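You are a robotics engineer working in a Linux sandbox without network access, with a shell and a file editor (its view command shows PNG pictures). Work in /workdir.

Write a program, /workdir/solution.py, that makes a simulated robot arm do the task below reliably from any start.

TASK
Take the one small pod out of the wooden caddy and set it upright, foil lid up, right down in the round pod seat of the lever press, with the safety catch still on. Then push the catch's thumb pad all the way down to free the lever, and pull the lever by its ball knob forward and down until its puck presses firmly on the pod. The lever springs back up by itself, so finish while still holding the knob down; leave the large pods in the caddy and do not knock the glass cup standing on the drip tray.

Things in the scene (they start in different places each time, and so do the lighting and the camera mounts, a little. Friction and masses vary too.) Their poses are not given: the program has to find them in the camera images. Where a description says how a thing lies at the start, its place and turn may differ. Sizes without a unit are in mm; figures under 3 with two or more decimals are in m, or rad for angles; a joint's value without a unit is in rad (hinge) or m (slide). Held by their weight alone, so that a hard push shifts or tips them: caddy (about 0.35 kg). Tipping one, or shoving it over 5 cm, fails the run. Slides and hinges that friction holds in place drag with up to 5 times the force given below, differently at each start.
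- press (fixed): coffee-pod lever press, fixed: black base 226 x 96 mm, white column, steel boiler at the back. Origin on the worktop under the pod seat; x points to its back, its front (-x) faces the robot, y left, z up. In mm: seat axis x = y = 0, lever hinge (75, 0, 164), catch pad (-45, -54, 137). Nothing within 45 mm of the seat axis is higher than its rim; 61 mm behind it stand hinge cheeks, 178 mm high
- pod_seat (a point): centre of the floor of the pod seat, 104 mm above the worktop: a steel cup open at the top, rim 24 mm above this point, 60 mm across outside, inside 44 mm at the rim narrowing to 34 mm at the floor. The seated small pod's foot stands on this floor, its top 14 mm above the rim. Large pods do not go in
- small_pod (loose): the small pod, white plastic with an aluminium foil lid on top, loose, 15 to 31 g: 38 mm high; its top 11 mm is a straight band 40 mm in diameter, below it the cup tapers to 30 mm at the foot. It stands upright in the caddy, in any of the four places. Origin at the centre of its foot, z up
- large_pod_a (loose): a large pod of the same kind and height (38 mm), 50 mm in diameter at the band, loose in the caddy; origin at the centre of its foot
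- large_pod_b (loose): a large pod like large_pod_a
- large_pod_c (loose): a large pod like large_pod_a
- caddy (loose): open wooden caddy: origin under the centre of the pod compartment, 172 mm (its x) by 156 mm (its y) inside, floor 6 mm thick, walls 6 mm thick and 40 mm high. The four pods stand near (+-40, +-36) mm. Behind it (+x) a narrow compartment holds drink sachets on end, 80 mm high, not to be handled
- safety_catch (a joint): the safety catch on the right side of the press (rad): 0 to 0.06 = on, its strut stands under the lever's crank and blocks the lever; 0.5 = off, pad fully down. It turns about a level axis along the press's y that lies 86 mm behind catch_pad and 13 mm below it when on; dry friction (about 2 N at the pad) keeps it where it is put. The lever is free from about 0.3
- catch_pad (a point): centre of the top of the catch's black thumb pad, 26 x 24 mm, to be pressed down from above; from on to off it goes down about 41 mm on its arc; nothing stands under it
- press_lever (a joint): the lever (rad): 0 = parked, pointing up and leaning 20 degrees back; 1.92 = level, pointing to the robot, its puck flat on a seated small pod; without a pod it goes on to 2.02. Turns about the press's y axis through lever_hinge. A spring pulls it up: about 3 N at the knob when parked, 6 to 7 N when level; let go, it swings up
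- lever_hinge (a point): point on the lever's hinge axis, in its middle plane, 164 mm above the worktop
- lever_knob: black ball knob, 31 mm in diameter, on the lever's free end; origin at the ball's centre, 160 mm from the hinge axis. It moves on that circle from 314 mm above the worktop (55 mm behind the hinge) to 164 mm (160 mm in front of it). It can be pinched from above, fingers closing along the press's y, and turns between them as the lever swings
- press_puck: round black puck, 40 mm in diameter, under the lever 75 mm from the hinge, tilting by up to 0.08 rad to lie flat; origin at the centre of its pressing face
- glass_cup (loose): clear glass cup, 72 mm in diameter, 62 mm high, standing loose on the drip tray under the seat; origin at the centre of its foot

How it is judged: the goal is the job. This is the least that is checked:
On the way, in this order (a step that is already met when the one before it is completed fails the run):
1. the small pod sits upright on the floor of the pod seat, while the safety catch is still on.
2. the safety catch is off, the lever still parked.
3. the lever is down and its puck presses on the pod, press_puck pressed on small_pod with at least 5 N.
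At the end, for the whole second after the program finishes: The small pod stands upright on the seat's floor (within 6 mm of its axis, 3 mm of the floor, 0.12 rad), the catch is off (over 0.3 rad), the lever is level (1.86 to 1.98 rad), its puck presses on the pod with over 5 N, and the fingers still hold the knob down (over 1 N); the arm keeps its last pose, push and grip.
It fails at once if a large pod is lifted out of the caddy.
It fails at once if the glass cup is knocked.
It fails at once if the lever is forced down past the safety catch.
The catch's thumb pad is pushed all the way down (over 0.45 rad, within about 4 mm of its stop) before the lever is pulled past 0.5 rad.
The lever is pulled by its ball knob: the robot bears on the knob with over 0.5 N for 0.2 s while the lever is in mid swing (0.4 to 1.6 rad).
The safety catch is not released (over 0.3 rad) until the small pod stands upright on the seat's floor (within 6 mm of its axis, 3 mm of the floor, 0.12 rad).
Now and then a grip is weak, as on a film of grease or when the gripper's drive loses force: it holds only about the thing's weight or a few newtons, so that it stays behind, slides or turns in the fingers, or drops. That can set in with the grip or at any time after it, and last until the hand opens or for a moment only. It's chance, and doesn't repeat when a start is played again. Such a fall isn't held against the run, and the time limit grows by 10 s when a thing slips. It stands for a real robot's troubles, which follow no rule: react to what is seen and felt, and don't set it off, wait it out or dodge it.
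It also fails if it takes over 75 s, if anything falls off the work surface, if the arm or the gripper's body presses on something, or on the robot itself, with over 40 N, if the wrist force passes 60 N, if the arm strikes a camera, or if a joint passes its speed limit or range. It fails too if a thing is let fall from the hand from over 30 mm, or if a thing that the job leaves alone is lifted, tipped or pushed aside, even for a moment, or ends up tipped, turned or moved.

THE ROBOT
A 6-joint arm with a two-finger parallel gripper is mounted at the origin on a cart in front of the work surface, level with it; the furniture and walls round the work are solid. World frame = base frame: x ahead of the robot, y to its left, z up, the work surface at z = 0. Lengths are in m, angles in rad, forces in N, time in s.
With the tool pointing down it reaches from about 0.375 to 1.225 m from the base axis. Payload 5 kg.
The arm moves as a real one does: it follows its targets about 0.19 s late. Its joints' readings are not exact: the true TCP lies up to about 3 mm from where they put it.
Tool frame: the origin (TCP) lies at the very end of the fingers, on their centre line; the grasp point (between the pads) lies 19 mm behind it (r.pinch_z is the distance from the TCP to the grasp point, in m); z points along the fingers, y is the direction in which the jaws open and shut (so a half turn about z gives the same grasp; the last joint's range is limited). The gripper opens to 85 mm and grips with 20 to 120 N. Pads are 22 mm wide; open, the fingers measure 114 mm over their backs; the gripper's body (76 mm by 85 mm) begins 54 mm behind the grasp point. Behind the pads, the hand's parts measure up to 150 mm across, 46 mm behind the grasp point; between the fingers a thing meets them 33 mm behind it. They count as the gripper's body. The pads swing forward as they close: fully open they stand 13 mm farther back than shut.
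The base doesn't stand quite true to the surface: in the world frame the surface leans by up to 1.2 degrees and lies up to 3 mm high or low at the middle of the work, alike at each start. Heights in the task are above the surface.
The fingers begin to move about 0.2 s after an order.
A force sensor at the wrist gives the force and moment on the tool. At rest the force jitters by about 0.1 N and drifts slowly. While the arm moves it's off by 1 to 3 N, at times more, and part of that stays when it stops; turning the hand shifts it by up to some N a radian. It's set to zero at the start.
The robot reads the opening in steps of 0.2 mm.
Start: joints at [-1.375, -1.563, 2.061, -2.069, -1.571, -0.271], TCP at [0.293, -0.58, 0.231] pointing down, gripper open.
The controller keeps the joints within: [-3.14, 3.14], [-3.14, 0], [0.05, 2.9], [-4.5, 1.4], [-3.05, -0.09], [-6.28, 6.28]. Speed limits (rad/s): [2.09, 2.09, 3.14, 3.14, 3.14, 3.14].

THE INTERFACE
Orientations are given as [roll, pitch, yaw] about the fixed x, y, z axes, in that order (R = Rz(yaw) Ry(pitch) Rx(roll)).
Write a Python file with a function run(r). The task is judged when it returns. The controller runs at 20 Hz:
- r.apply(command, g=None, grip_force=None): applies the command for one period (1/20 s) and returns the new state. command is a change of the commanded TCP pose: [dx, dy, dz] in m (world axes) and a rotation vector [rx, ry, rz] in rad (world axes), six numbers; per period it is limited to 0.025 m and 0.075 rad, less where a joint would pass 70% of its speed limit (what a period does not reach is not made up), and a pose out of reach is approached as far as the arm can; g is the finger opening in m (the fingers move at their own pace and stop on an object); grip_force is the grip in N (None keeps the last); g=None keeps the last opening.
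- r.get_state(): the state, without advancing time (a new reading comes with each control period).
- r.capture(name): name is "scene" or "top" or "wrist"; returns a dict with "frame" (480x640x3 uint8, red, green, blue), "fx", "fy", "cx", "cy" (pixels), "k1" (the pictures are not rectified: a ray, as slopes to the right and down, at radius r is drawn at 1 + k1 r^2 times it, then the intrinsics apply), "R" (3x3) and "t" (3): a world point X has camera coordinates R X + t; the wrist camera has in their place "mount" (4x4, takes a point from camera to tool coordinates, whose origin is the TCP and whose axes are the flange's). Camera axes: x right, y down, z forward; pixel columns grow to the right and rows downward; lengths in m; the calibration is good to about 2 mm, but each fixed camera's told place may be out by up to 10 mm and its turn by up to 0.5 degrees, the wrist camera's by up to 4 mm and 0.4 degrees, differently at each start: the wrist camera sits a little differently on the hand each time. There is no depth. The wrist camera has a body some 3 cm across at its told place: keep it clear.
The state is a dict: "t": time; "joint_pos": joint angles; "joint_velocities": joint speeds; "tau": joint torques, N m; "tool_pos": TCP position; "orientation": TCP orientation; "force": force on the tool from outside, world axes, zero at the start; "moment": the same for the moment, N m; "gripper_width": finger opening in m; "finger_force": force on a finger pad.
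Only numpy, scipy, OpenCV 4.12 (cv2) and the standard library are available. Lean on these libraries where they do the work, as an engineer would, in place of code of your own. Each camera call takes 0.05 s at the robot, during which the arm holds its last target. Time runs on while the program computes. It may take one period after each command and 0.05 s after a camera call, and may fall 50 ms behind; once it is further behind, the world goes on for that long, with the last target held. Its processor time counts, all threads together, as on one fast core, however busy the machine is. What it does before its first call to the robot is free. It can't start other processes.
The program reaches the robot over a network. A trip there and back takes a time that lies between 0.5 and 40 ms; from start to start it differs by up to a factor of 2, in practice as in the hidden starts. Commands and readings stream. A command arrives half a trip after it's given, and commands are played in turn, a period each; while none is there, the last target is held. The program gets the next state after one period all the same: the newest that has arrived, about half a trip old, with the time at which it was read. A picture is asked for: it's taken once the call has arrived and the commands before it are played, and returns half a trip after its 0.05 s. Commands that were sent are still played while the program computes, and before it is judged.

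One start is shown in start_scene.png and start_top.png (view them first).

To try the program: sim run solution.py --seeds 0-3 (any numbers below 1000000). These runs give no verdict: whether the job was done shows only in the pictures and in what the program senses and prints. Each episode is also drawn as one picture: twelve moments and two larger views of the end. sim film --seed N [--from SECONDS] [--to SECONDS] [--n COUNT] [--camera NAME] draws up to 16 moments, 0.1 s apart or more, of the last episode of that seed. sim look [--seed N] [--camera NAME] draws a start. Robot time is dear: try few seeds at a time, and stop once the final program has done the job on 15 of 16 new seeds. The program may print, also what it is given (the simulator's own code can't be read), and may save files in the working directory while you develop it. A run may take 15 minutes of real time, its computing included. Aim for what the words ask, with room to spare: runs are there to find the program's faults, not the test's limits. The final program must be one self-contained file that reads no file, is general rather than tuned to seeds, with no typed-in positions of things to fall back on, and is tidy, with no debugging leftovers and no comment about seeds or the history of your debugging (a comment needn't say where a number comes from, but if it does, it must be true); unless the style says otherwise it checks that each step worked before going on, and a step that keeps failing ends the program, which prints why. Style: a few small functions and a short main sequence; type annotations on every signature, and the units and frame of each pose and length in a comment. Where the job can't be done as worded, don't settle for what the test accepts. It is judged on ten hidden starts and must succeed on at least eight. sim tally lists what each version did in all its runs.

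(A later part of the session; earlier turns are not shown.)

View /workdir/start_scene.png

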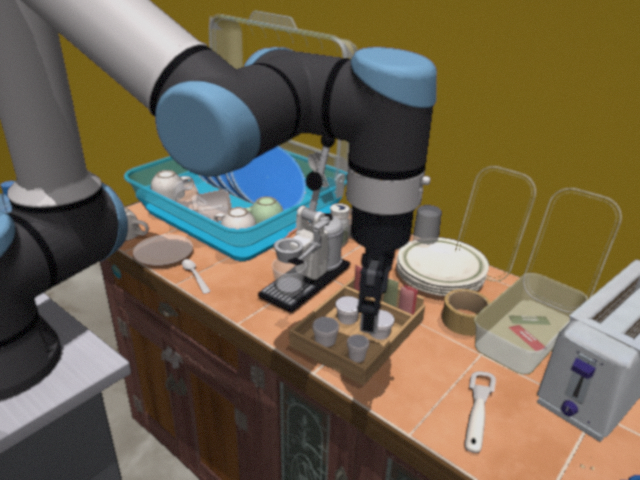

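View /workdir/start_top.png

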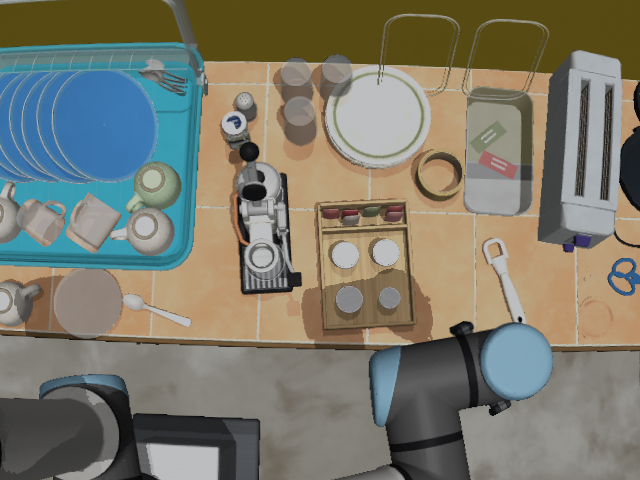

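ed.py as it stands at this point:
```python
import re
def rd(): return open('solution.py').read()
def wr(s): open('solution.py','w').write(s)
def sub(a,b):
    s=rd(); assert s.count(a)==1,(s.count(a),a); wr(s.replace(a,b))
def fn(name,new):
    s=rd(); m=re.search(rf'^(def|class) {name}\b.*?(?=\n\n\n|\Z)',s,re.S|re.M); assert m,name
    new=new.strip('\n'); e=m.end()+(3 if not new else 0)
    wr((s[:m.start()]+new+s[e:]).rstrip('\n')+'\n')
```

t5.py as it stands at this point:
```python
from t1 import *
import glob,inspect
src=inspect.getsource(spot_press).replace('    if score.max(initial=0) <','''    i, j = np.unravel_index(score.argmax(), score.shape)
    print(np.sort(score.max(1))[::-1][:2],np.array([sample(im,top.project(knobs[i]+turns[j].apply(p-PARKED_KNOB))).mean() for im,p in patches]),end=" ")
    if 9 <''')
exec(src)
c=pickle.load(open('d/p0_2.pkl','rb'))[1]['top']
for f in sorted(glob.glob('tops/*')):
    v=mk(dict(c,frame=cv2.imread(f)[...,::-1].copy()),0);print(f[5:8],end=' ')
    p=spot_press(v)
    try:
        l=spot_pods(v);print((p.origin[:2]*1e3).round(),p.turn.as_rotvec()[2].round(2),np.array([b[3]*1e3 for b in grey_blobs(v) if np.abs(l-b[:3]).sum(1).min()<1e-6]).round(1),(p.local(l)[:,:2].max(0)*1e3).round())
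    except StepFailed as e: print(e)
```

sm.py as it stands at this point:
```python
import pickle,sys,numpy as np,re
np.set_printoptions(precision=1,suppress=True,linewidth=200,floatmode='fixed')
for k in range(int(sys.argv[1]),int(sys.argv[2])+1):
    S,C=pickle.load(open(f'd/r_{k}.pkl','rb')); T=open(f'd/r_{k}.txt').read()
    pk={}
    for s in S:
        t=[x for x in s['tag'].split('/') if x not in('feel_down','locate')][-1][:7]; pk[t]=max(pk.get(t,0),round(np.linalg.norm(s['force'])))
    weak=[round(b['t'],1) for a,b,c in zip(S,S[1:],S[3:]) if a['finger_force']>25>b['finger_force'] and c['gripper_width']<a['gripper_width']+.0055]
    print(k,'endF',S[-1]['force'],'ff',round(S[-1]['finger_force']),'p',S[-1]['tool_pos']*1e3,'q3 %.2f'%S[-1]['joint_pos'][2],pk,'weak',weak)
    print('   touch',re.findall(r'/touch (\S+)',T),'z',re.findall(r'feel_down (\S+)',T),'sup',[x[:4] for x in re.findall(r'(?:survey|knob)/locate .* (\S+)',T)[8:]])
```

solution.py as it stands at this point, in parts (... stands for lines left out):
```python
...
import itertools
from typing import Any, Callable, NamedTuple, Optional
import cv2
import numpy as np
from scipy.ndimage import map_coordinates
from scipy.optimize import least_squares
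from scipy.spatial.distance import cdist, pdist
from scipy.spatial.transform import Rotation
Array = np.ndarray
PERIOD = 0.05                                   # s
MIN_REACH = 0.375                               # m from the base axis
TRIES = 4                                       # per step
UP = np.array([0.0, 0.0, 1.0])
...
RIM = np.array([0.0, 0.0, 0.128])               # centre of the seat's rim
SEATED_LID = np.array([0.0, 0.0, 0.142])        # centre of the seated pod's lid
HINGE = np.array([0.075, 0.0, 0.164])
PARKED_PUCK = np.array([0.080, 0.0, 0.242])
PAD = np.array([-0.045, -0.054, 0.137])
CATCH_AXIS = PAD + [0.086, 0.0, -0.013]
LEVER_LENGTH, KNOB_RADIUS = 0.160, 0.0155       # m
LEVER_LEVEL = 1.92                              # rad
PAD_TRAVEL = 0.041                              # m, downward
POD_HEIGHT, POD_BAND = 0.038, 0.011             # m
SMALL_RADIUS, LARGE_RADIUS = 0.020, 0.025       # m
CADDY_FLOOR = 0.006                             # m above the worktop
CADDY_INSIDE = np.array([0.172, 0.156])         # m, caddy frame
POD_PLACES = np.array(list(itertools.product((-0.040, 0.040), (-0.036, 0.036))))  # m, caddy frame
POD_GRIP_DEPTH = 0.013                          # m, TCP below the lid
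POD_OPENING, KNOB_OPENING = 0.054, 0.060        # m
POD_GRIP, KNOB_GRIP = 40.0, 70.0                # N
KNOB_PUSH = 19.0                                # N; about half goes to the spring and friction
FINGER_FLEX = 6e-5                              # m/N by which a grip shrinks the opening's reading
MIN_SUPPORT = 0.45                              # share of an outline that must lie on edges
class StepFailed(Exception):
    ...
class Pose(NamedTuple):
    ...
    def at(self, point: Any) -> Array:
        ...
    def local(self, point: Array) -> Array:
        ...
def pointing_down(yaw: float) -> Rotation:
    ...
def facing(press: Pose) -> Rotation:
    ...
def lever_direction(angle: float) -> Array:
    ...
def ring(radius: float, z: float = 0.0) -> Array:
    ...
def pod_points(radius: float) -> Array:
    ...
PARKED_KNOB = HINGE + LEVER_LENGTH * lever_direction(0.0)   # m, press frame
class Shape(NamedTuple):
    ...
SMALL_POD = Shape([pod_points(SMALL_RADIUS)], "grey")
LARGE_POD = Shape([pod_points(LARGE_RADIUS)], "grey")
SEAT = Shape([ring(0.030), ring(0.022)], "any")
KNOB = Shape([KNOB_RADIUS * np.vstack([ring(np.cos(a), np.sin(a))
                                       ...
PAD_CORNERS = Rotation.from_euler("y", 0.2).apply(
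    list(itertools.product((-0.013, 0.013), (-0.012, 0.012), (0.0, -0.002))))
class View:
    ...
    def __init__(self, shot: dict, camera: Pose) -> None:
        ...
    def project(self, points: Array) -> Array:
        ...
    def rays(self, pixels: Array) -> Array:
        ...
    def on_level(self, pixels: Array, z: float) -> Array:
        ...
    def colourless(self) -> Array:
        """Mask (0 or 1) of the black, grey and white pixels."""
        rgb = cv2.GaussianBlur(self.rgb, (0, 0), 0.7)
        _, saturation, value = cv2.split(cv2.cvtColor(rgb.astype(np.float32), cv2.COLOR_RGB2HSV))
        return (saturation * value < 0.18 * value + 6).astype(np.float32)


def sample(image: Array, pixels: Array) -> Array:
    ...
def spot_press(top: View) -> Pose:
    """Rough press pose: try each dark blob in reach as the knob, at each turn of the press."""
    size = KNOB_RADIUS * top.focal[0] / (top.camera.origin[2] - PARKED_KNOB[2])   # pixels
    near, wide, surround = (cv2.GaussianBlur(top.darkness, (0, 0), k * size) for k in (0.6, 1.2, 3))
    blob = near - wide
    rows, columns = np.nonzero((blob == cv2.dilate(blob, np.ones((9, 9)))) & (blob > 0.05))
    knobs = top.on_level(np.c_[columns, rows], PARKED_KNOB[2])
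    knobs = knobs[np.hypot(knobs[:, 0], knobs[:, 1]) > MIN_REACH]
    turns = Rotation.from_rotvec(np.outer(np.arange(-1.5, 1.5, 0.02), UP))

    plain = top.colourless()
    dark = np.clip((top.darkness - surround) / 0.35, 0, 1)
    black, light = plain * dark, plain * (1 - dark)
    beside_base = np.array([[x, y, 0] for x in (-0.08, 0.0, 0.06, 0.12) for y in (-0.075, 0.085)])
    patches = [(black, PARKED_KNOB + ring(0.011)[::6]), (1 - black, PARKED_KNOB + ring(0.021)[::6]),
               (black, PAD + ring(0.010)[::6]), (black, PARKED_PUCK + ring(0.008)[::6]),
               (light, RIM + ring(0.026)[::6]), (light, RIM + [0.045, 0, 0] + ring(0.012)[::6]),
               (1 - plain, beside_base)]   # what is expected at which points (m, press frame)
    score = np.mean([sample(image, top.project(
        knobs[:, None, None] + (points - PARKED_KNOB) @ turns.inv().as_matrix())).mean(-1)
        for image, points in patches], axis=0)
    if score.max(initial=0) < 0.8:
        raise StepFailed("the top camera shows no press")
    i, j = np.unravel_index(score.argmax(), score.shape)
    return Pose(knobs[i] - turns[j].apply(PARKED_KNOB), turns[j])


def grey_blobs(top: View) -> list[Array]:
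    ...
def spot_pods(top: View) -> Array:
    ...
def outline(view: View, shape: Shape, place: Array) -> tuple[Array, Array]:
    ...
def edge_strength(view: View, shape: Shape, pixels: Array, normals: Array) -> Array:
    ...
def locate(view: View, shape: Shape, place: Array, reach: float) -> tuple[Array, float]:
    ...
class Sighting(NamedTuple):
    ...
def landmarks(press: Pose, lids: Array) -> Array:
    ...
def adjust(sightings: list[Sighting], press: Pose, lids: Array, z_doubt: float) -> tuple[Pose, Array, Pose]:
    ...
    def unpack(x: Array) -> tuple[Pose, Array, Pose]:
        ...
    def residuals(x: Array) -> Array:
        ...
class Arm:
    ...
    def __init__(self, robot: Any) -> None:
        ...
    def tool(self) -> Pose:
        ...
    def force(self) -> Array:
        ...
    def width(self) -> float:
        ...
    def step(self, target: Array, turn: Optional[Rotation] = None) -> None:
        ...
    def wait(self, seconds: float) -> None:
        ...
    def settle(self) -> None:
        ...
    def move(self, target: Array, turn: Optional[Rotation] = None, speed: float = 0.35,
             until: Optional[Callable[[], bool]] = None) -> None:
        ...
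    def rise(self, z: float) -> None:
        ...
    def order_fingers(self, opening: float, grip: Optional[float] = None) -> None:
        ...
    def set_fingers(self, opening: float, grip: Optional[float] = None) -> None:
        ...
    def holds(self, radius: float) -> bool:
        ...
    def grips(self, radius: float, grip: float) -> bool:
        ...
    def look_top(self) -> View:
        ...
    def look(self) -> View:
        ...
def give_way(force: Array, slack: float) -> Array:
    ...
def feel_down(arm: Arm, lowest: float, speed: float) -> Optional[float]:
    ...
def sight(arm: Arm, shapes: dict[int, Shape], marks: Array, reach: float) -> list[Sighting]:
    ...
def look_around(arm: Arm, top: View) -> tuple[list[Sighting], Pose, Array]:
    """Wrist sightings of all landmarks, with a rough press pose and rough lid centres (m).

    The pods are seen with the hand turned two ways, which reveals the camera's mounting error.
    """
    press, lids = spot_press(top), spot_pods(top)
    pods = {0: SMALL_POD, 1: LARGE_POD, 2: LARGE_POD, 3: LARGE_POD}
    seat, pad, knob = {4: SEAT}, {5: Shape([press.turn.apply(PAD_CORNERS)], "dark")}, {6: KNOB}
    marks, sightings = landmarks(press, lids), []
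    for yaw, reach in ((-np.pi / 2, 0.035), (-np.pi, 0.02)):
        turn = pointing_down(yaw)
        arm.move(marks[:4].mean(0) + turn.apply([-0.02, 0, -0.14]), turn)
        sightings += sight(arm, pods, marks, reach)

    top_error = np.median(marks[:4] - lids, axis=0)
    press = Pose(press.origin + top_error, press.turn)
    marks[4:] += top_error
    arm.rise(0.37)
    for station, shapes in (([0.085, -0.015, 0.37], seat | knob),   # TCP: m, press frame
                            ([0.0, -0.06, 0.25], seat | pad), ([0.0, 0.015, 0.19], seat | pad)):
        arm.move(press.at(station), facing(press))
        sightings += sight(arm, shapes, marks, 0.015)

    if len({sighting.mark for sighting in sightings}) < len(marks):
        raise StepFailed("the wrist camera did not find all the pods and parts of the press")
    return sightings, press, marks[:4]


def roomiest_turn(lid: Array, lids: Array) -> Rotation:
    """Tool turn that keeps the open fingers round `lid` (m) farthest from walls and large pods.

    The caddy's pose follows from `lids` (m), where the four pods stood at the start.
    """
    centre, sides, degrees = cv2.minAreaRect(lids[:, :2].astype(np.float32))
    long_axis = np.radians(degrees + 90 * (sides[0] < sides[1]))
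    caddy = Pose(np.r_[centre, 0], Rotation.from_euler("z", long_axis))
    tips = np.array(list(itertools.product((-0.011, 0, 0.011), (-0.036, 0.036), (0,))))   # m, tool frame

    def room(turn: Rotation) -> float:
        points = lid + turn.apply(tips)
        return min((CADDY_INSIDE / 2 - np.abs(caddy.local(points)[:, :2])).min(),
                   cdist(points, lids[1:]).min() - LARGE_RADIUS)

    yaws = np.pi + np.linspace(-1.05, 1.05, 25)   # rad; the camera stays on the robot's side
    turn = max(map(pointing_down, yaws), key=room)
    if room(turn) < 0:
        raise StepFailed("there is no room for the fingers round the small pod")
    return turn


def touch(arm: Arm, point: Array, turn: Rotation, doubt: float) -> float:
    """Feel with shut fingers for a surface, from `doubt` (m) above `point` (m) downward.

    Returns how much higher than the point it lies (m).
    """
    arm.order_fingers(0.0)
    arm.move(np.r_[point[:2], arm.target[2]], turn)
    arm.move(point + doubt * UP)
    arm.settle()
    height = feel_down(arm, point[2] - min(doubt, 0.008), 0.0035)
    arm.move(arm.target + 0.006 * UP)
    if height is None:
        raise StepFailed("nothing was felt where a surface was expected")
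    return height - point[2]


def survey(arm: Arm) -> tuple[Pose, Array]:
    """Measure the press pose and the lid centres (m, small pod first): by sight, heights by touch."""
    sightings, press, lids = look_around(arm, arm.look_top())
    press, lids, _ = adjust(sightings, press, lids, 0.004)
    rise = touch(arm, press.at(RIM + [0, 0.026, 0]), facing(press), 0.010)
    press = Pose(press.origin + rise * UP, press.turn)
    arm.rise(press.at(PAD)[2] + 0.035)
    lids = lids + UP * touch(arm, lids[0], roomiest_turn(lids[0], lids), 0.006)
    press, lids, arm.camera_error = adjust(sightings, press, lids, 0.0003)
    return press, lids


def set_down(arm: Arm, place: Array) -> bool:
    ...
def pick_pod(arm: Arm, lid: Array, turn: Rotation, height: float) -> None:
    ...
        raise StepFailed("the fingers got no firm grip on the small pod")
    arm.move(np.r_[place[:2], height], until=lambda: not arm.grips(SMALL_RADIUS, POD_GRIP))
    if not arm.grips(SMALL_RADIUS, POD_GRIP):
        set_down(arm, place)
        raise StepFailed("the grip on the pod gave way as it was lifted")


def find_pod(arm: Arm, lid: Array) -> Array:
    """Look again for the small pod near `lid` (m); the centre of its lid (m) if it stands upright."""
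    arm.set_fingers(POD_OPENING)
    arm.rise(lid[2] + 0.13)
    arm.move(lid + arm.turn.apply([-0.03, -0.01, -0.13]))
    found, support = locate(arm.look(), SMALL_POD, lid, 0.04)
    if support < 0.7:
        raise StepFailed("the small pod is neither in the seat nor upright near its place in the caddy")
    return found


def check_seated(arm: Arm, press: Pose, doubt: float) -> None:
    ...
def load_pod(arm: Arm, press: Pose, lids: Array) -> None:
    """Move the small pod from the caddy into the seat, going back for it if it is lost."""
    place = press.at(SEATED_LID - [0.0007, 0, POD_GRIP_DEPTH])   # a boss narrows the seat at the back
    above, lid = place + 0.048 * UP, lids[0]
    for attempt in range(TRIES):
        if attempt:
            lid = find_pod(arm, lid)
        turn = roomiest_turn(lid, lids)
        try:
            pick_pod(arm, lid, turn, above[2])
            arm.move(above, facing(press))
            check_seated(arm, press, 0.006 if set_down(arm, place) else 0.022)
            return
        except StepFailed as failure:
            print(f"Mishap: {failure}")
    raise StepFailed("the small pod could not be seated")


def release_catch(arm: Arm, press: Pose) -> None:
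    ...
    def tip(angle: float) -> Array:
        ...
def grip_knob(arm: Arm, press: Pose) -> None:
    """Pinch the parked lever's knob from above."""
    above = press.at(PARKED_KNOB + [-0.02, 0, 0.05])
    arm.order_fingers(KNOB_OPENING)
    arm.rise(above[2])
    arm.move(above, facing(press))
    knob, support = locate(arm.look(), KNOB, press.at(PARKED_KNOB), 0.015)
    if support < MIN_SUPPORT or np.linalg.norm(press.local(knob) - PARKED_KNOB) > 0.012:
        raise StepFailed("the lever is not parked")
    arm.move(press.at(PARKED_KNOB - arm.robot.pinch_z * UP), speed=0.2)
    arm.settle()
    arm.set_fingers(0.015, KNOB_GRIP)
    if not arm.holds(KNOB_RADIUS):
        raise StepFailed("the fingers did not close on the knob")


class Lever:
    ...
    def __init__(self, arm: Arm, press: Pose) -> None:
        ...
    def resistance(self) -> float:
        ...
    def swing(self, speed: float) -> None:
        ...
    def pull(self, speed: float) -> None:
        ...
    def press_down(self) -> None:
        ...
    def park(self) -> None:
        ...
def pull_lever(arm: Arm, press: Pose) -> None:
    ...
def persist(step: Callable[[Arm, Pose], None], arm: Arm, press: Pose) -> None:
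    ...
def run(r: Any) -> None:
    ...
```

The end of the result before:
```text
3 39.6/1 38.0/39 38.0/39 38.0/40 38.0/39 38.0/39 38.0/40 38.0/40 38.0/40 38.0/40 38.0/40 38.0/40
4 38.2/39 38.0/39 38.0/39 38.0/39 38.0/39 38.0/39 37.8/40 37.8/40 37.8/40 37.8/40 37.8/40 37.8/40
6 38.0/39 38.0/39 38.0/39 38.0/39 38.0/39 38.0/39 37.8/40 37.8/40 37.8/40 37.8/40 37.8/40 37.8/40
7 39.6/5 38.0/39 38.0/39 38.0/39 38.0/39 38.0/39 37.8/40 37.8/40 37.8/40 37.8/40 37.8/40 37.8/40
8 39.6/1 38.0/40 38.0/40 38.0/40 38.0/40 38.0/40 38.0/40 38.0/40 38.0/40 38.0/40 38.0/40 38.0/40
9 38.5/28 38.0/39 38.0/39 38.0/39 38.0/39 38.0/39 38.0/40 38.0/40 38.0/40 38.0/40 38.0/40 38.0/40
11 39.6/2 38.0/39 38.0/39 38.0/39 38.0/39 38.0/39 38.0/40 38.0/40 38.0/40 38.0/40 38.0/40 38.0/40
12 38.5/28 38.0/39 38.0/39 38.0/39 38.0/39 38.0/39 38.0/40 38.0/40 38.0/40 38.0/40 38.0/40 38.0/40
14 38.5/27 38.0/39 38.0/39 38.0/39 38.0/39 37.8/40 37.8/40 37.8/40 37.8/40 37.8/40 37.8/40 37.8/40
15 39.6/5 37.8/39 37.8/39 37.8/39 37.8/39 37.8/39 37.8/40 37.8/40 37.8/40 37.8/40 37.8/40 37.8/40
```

```bash
cd /workdir; python3 - <<'E'
from ed import *
sub('''    dark = np.clip((top.darkness - surround) / 0.35, 0, 1)
    black, light = plain * dark, plain * (1 - dark)
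''','''    black = np.clip((top.darkness - surround) / 0.3, 0, 1)
    light = plain * (1 - black)
''')
sub('score.max(initial=0) < 0.8','score.max(initial=0) < 0.77')
sub('0.18 * value + 6','0.2 * value + 8')
sub('sight(arm, shapes, marks, 0.015)','sight(arm, shapes, marks, 0.02)')
sub('''def roomiest_turn(lid: Array, lids: Array) -> Rotation:
    """Tool turn that keeps the open fingers round `lid` (m) farthest from walls and large pods.

''','''def roomiest_turn(lid: Array, lids: Array, press: Pose) -> Rotation:
    """Tool turn that keeps the open fingers round `lid` (m) farthest from walls and large pods.

    The wrist camera is kept clear of the press.
''')
sub('''        return min((CADDY_INSIDE / 2 - np.abs(caddy.local(points)[:, :2])).min(),
                   cdist(points, lids[1:]).min() - LARGE_RADIUS)''','''        camera = press.local(lid + turn.apply([0.073, 0.017, 0]))
        return min((CADDY_INSIDE / 2 - np.abs(caddy.local(points)[:, :2])).min(),
                   cdist(points, lids[1:]).min() - LARGE_RADIUS, abs(camera[1]) - 0.085)''')
sub('''def touch(arm''','''def beside_seat(press: Pose, lid: Array, z: float) -> Array:
    """Waypoint (m) at height z (m) between the seat and `lid` (m) that keeps the hand off the lever."""
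    side = np.sign(press.local(lid)[1])
    return np.r_[press.at(RIM + [-0.005, 0.115 * side, 0])[:2], z]


def touch(arm''')
sub('''    lids = lids + UP * touch(arm, lids[0], roomiest_turn(lids[0], lids), 0.006)''','''    arm.move(beside_seat(press, lids[0], arm.target[2]))
    lids = lids + UP * touch(arm, lids[0], roomiest_turn(lids[0], lids, press), 0.006)''')
sub('roomiest_turn(lid, lids)\n','roomiest_turn(lid, lids, press)\n')
sub('''            arm.move(above, facing(press))
            check''','''            arm.move(beside_seat(press, lid, above[2]), facing(press))
            arm.move(above)
            check''')
sub('def find_pod(arm: Arm, lid','def find_pod(arm: Arm, press: Pose, lid'); sub('find_pod(arm, lid)','find_pod(arm, press, lid)')
sub('''    arm.move(lid + arm.turn.apply([-0.03, -0.01, -0.13]))
''','''    if np.linalg.norm((arm.target - lid)[:2]) > 0.05:
        arm.move(beside_seat(press, lid, arm.target[2]))
    arm.move(lid + 0.13 * UP)
''')
E
python3 t5.py | cut -c1-16 | xargs; cat solution.py hook.py > dev.py; for s in 100 101 104 106; do sim run dev.py --seeds $s | grep -v '1 run'; done; python3 sm.py 16 19
```

```text
100 [0.93 0.7 ] 200 [0.98 0.73] 201 [0.99 0.74] 202 [0.97 0.72] 203 [0.94 0.74] 204 [0.95 0.75] 205 [0.95 0.67] 206 [0.96 0.68] 207 [0.93 0.77] 208 [0.94 0.73] 209 [0.92 0.71] 210 [0.99 0.74] 211 [0.98 0.71] 212 [0.97 0.74] 213 [0.99 0.71] 214 [0.96 0.74] 215 [0.92 0.73] 216 [0.98 0.74] 217 [0.96 0.74] 218 [0.99 0.7 ] 219 [0.94 0.7 ] 220 [0.94 0.68] 221 [0.99 0.71] 222 [0.95 0.74] 223 [0.9 0.71] 224 [0.94 0.7 ] 225 [0.92 0.73] 226 [0.98 0.73] 227 [0.97 0.72] 228 [0.89 0.72] 229 [0.96 0.73] 230 [0.97 0.77] 231 [0.96 0.74] 232 [0.99 0.7 ] 233 [0.95 0.74] 234 [0.89 0.7 ] 235 [0.97 0.72] 236 [0.98 0.73] 237 [0.95 0.72] 238 [0.94 0.68] 239 [0.98 0.75]
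seed 100: ran (48.48 s, 0.12 s of it while the program computed)
  peaks (forces smoothed over 0.04 s; joint_speed as a share of its limit): {'wrist_N': 23.4, 'joint_speed': 0.45}
  printed:
    Done: pod seated, catch off, knob held down with 19 N.
    record 16
seed 100 drawn, picture: /workdir/pics/film_32_100.png
seed 101: ran (49.13 s, 0.13 s of it while the program computed)
  peaks (forces smoothed over 0.04 s; joint_speed as a share of its limit): {'wrist_N': 24.44, 'joint_speed': 0.4}
  printed:
    Done: pod seated, catch off, knob held down with 18 N.
    record 17
seed 101 drawn, picture: /workdir/pics/film_33_101.png
seed 104: ran (49.16 s, 0.12 s of it while the program computed)
  peaks (forces smoothed over 0.04 s; joint_speed as a share of its limit): {'wrist_N': 23.57, 'joint_speed': 0.4}
  printed:
    Done: pod seated, catch off, knob held down with 19 N.
    record 18
seed 104 drawn, picture: /workdir/pics/film_34_104.png
seed 106: ran (48.8 s, 0.1 s of it while the program computed)
  peaks (forces smoothed over 0.04 s; joint_speed as a share of its limit): {'wrist_N': 24.11, 'joint_speed': 0.4}
  printed:
    Done: pod seated, catch off, knob held down with 19 N.
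    record 19
seed 106 drawn, picture: /workdir/pics/film_35_106.png
16 endF [-3.5  5.2 19.2] ff 73 p [ 416.3 -202.4  145.0] q3 2.46 {'survey': 3, 'touch': 20, 'pick_po': 24, '': 3, 'set_dow': 18, 'release': 23, 'grip_kn': 5, 'pull_le': 24} weak []
   touch ['0.0029', '0.0003', '-0.0003'] z ['0.1306', '0.0432', '0.1317', '0.1442'] sup ['0.75', '1.00', '0.76', '0.81', '0.71', '0.73', '1.00']
17 endF [-1.4  1.7 18.7] ff 73 p [ 327.4 -252.3  143.1] q3 2.53 {'survey': 5, 'touch': 21, 'pick_po': 7, '': 4, 'set_dow': 17, 'release': 23, 'grip_kn': 6, 'pull_le': 25} weak []
   touch ['0.0016', '-0.0009', '-0.0002'] z ['0.1287', '0.0446', '0.1299', '0.1425'] sup ['0.85', '1.00', '0.78', '0.95', '0.72', '0.73', '1.00']
18 endF [-2.9  3.4 18.4] ff 72 p [ 325.1 -191.9  143.4] q3 2.58 {'survey': 4, 'touch': 18, 'pick_po': 17, '': 4, 'set_dow': 11, 'release': 19, 'grip_kn': 8, 'pull_le': 24} weak []
   touch ['0.0025', '-0.0003', '-0.0002'] z ['0.1293', '0.0449', '0.1306', '0.1430'] sup ['0.76', '1.00', '0.71', '0.71', '0.56', '0.62', '1.00']
19 endF [-2.2  1.6 19.1] ff 72 p [ 399.5 -197.2  144.2] q3 2.48 {'survey': 5, 'touch': 19, 'pick_po': 25, '': 4, 'set_dow': 13, 'release': 24, 'grip_kn': 10, 'pull_le': 24} weak []
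   touch ['0.0024', '-0.0002', '-0.0002'] z ['0.1305', '0.0441', '0.1316', '0.1442'] sup ['0.76', '1.00', '0.65', '0.87', '0.65', '0.87', '0.95']
```

```bash
cd /workdir; sim run solution.py --seeds 300-307 | grep -v printed
```

```text
seed 300: ran (49.3 s, 0.06 s of it while the program computed)
  peaks (forces smoothed over 0.04 s; joint_speed as a share of its limit): {'wrist_N': 24.03, 'joint_speed': 0.4}
    Done: pod seated, catch off, knob held down with 19 N.
seed 301: ran (47.94 s, 0.1 s of it while the program computed)
  peaks (forces smoothed over 0.04 s; joint_speed as a share of its limit): {'wrist_N': 22.47, 'joint_speed': 0.4}
    Done: pod seated, catch off, knob held down with 20 N.
seed 302: ran (48.88 s, 0.1 s of it while the program computed)
  peaks (forces smoothed over 0.04 s; joint_speed as a share of its limit): {'wrist_N': 23.49, 'joint_speed': 0.43}
    Done: pod seated, catch off, knob held down with 19 N.
seed 303: ran (48.83 s, 0.09 s of it while the program computed)
  peaks (forces smoothed over 0.04 s; joint_speed as a share of its limit): {'wrist_N': 25.02, 'joint_speed': 0.39}
    Done: pod seated, catch off, knob held down with 18 N.
seed 304: ran (48.96 s, 0.07 s of it while the program computed)
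  peaks (forces smoothed over 0.04 s; joint_speed as a share of its limit): {'wrist_N': 23.79, 'joint_speed': 0.4}
    Done: pod seated, catch off, knob held down with 21 N.
seed 305: ran (48.18 s, 0.07 s of it while the program computed)
  peaks (forces smoothed over 0.04 s; joint_speed as a share of its limit): {'wrist_N': 23.6, 'joint_speed': 0.4}
    Done: pod seated, catch off, knob held down with 19 N.
seed 306: ran (47.99 s, 0.09 s of it while the program computed)
  peaks (forces smoothed over 0.04 s; joint_speed as a share of its limit): {'wrist_N': 23.22, 'joint_speed': 0.41}
    Done: pod seated, catch off, knob held down with 21 N.
seed 307: ran (48.33 s, 0.08 s of it while the program computed)
  peaks (forces smoothed over 0.04 s; joint_speed as a share of its limit): {'wrist_N': 23.4, 'joint_speed': 0.39}
    Done: pod seated, catch off, knob held down with 18 N.
seed 300 drawn, picture: /workdir/pics/film_43_300.png
seed 301 drawn, picture: /workdir/pics/film_43_301.png
seed 302 drawn, picture: /workdir/pics/film_43_302.png
seed 303 drawn, picture: /workdir/pics/film_43_303.png
seed 304 drawn, picture: /workdir/pics/film_43_304.png
seed 305 drawn, picture: /workdir/pics/film_43_305.png
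seed 306 drawn, picture: /workdir/pics/film_43_306.png
seed 307 drawn, picture: /workdir/pics/film_43_307.png
8 run
```

```bash
cd /workdir; sim run solution.py --seeds 308-315 | grep -v printed; python3 -c "
import cv2,glob,numpy as np
for n,rg in (('a',range(300,308)),('b',range(308,316))):
    I=[cv2.resize(cv2.imread(glob.glob(f'pics/film_*_{s}.png')[0])[675:],None,fx=.8,fy=.8,interpolation=cv2.INTER_AREA) for s in rg]
    cv2.imwrite(f'end_{n}.png',np.vstack([np.hstack(I[i:i+2]) for i in range(0,8,2)]))"
```

View /workdir/end_a.png

View /workdir/end_b.png

```text
seed 308: ran (48.41 s, 0.09 s of it while the program computed)
  peaks (forces smoothed over 0.04 s; joint_speed as a share of its limit): {'wrist_N': 24.16, 'joint_speed': 0.4}
    Done: pod seated, catch off, knob held down with 19 N.
seed 309: ran (47.75 s, 0.1 s of it while the program computed)
  peaks (forces smoothed over 0.04 s; joint_speed as a share of its limit): {'wrist_N': 24.19, 'joint_speed': 0.39}
    Done: pod seated, catch off, knob held down with 21 N.
seed 310: ran (48.1 s, 0.11 s of it while the program computed)
  peaks (forces smoothed over 0.04 s; joint_speed as a share of its limit): {'wrist_N': 22.77, 'joint_speed': 0.4}
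    Done: pod seated, catch off, knob held down with 21 N.
seed 311: ran (48.05 s, 0.1 s of it while the program computed)
  peaks (forces smoothed over 0.04 s; joint_speed as a share of its limit): {'wrist_N': 24.25, 'joint_speed': 0.41}
    Done: pod seated, catch off, knob held down with 19 N.
seed 312: ran (49.16 s, 0.08 s of it while the program computed)
  peaks (forces smoothed over 0.04 s; joint_speed as a share of its limit): {'wrist_N': 23.96, 'joint_speed': 0.4}
    Done: pod seated, catch off, knob held down with 18 N.
seed 313: ran (49.31 s, 0.07 s of it while the program computed)
  peaks (forces smoothed over 0.04 s; joint_speed as a share of its limit): {'wrist_N': 25.62, 'joint_speed': 0.43}
    Done: pod seated, catch off, knob held down with 19 N.
seed 314: ran (49.47 s, 0.07 s of it while the program computed)
  peaks (forces smoothed over 0.04 s; joint_speed as a share of its limit): {'wrist_N': 24.41, 'joint_speed': 0.4}
    Done: pod seated, catch off, knob held down with 19 N.
seed 315: ran (48.24 s, 0.1 s of it while the program computed)
  peaks (forces smoothed over 0.04 s; joint_speed as a share of its limit): {'wrist_N': 24.66, 'joint_speed': 0.4}
    Done: pod seated, catch off, knob held down with 19 N.
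seed 308 drawn, picture: /workdir/pics/film_51_308.png
seed 309 drawn, picture: /workdir/pics/film_51_309.png
seed 310 drawn, picture: /workdir/pics/film_51_310.png
seed 311 drawn, picture: /workdir/pics/film_51_311.png
seed 312 drawn, picture: /workdir/pics/film_51_312.png
seed 313 drawn, picture: /workdir/pics/film_51_313.png
seed 314 drawn, picture: /workdir/pics/film_51_314.png
seed 315 drawn, picture: /workdir/pics/film_51_315.png
8 run
```

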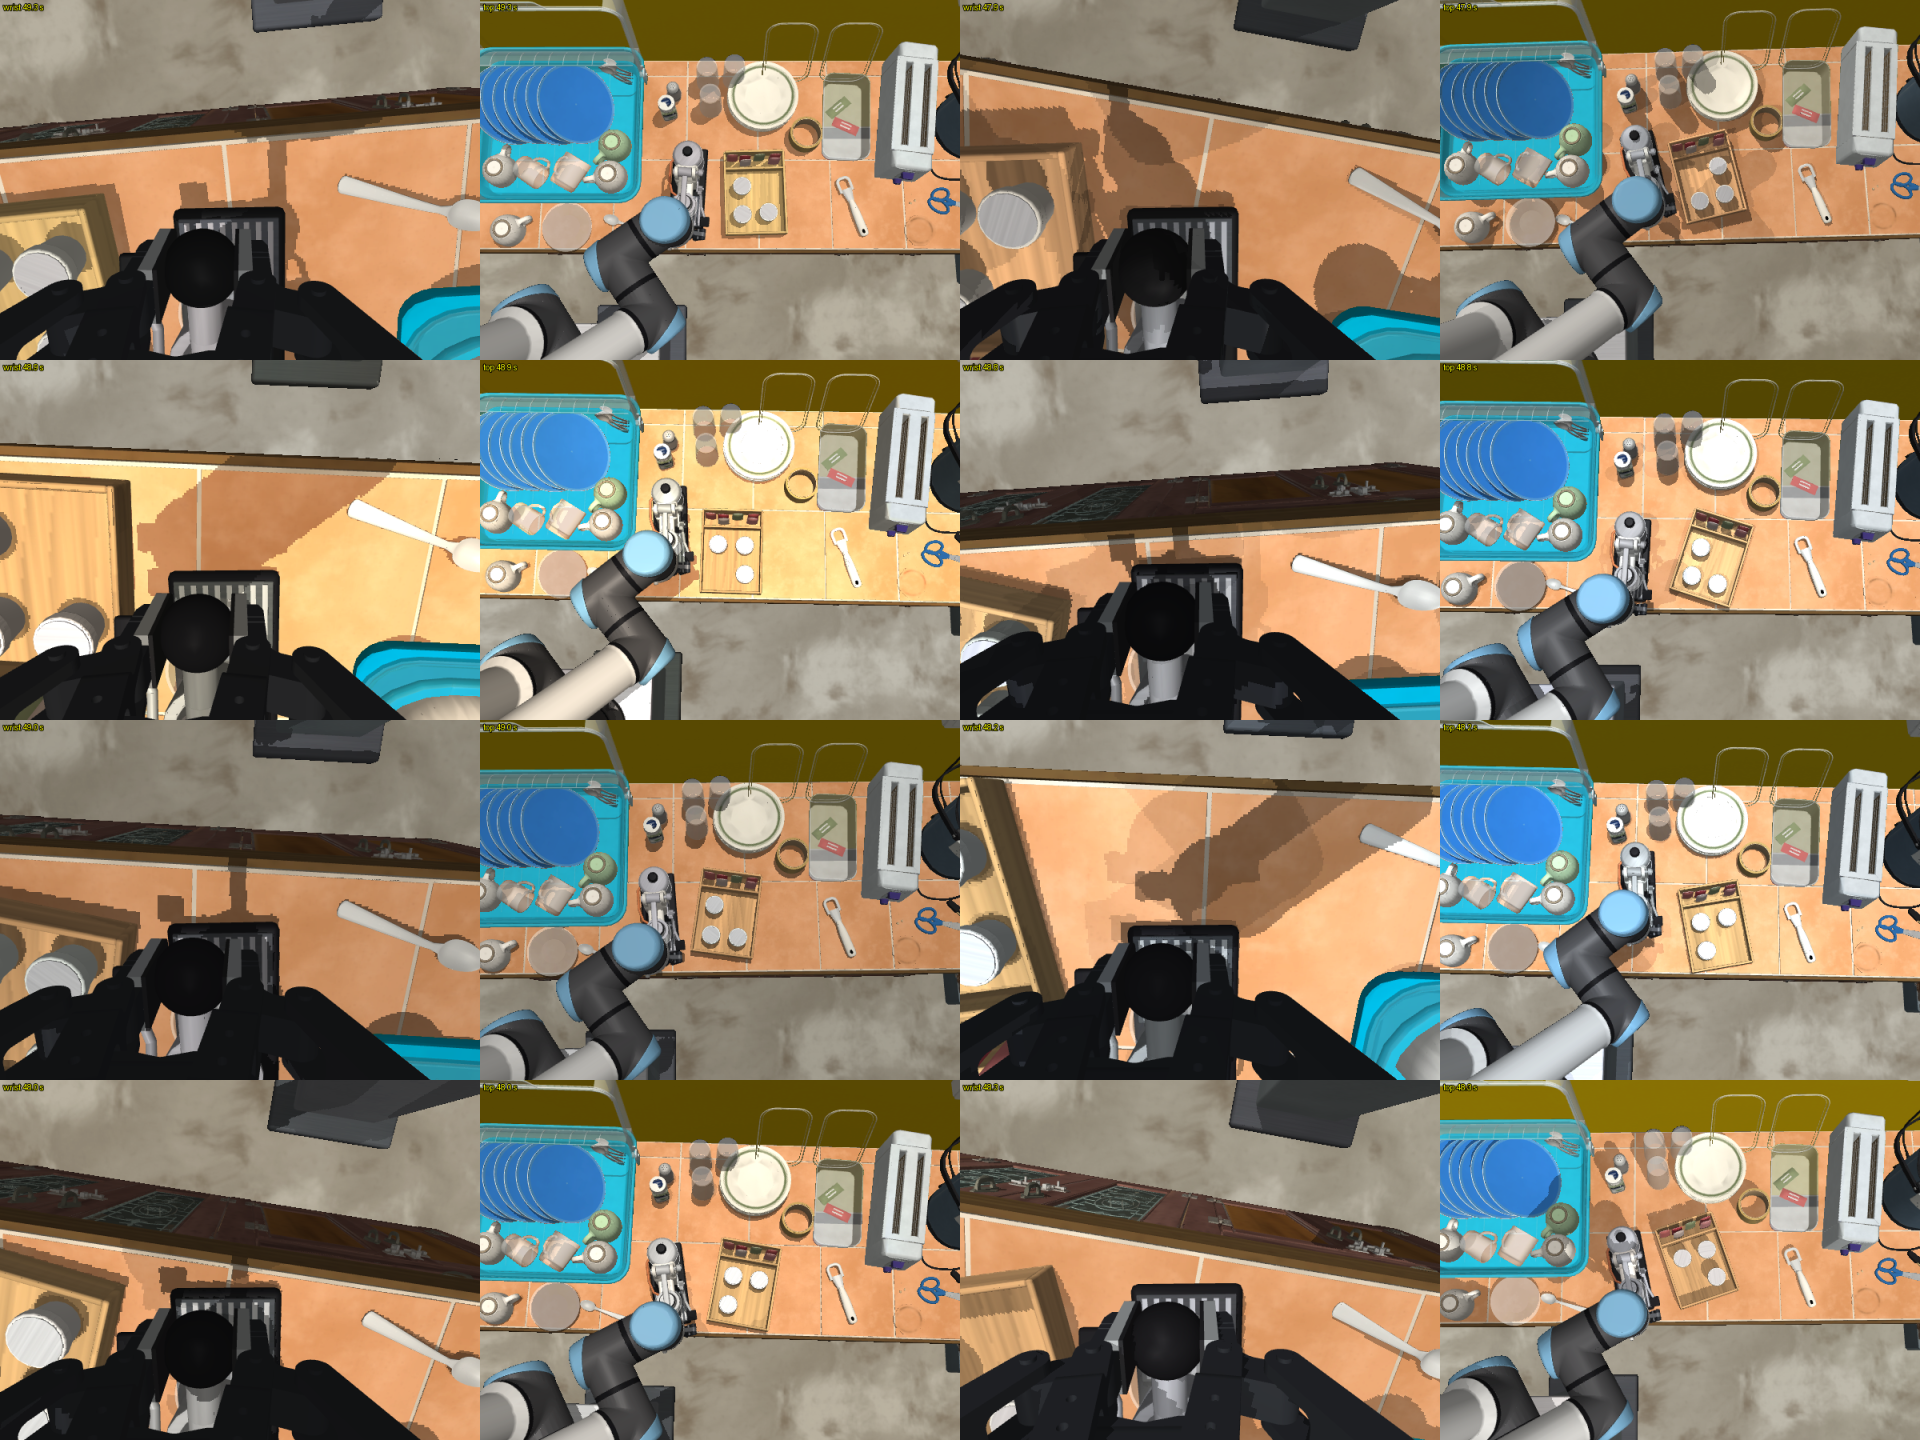

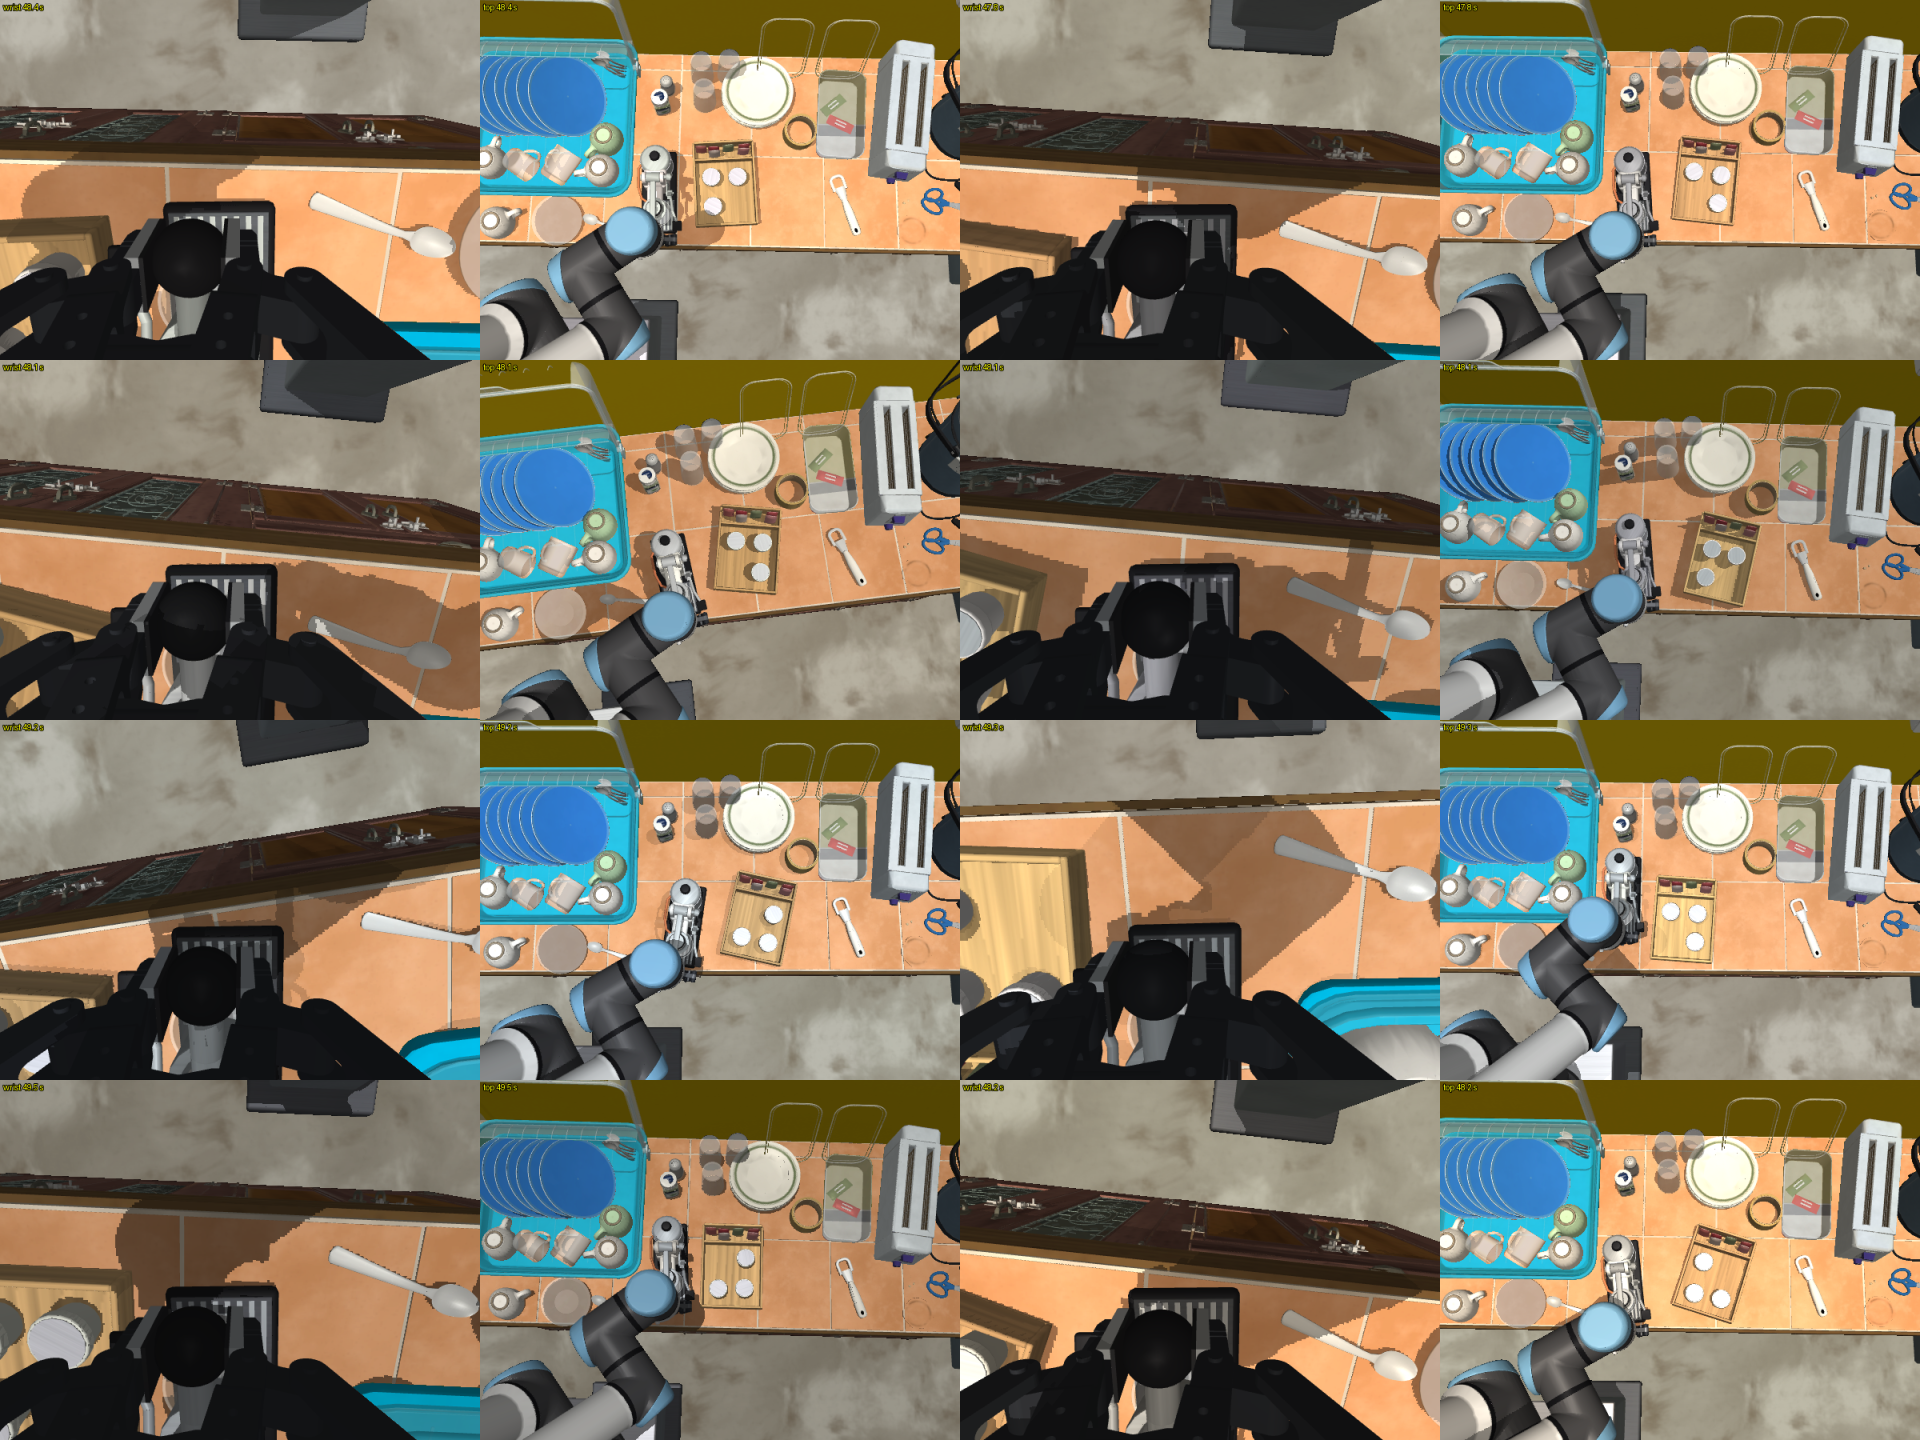

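```bash
cd /workdir; cp $(sim film --seed 314 --from 22 --to 38 --n 12 --camera wrist | cut -d' ' -f2) m.png; sim tally; grep -nE "open\(|pickle|seed" solution.py
```

View /workdir/m.png

```text
versions 1-1: 1 runs
version 2, p0.py: 5 runs, on seeds 2-6; peak wrist force 0 N, highest fall 0 mm, largest shift of a thing to be left alone 0 mm
version 3, p1.py: 1 runs, on seeds 1; peak wrist force 1 N, highest fall 0 mm, largest shift of a thing to be left alone 0 mm
version 4, dev.py: 1 runs, on seeds 1; peak wrist force 19 N, highest fall 0 mm, largest shift of a thing to be left alone 0 mm
version 5, dev.py: 2 runs, on seeds 1-2; peak wrist force 29 N, highest fall 0 mm, largest shift of a thing to be left alone 0 mm
version 6, dev.py: 2 runs, on seeds 3-4; peak wrist force 35 N, highest fall 0 mm, largest shift of a thing to be left alone 0 mm
version 7, dev.py: 8 runs, on seeds 5-12; peak wrist force 60 N, highest fall 0 mm, largest shift of a thing to be left alone 0 mm
version 8, devi.py: 1 runs, on seeds 6; peak wrist force 23 N, highest fall 2 mm, largest shift of a thing to be left alone 0 mm
version 9, devi.py: 1 runs, on seeds 10; peak wrist force 23 N, highest fall 0 mm, largest shift of a thing to be left alone 0 mm
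version 10, devi.py: 1 runs, on seeds 13; peak wrist force 23 N, highest fall 33 mm, largest shift of a thing to be left alone 0 mm
version 11, solution.py: 8 runs, on seeds 100-107; peak wrist force 62 N, highest fall 0 mm, largest shift of a thing to be left alone 0 mm
version 12, dev.py: 4 runs, on seeds 100-101,104,106; peak wrist force 24 N, highest fall 0 mm, largest shift of a thing to be left alone 0 mm
version 13, solution.py as it stands: 16 runs, on seeds 300-315; peak wrist force 26 N, highest fall 0 mm, largest shift of a thing to be left alone 0 mm
```

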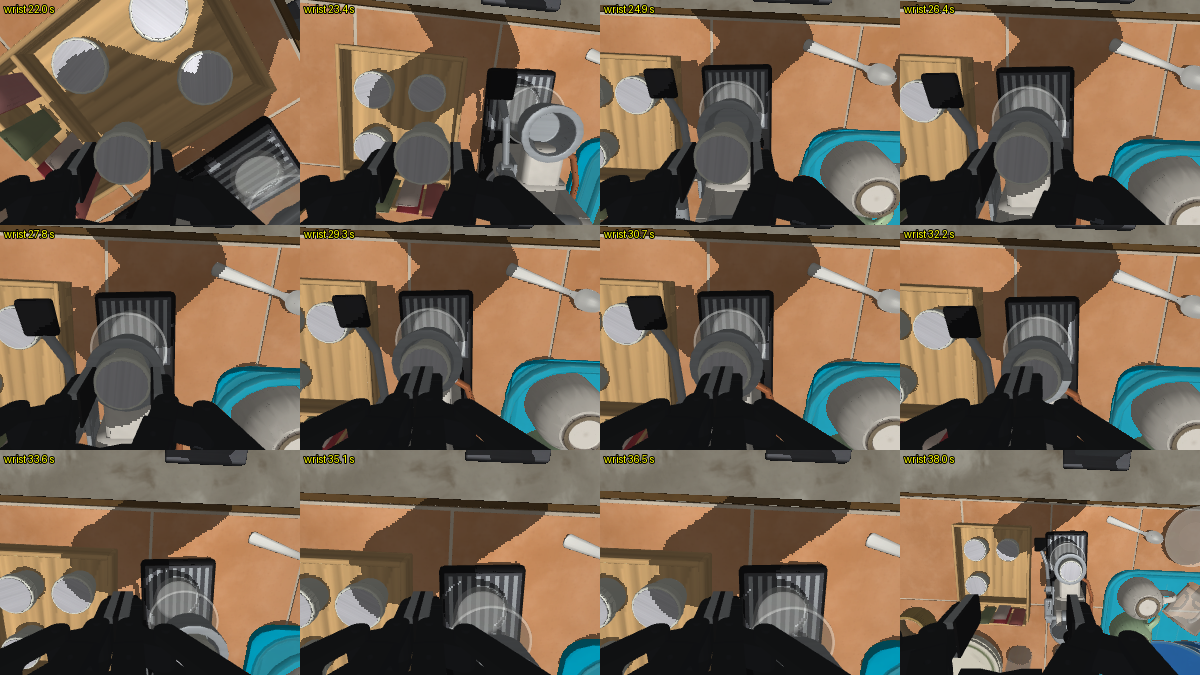

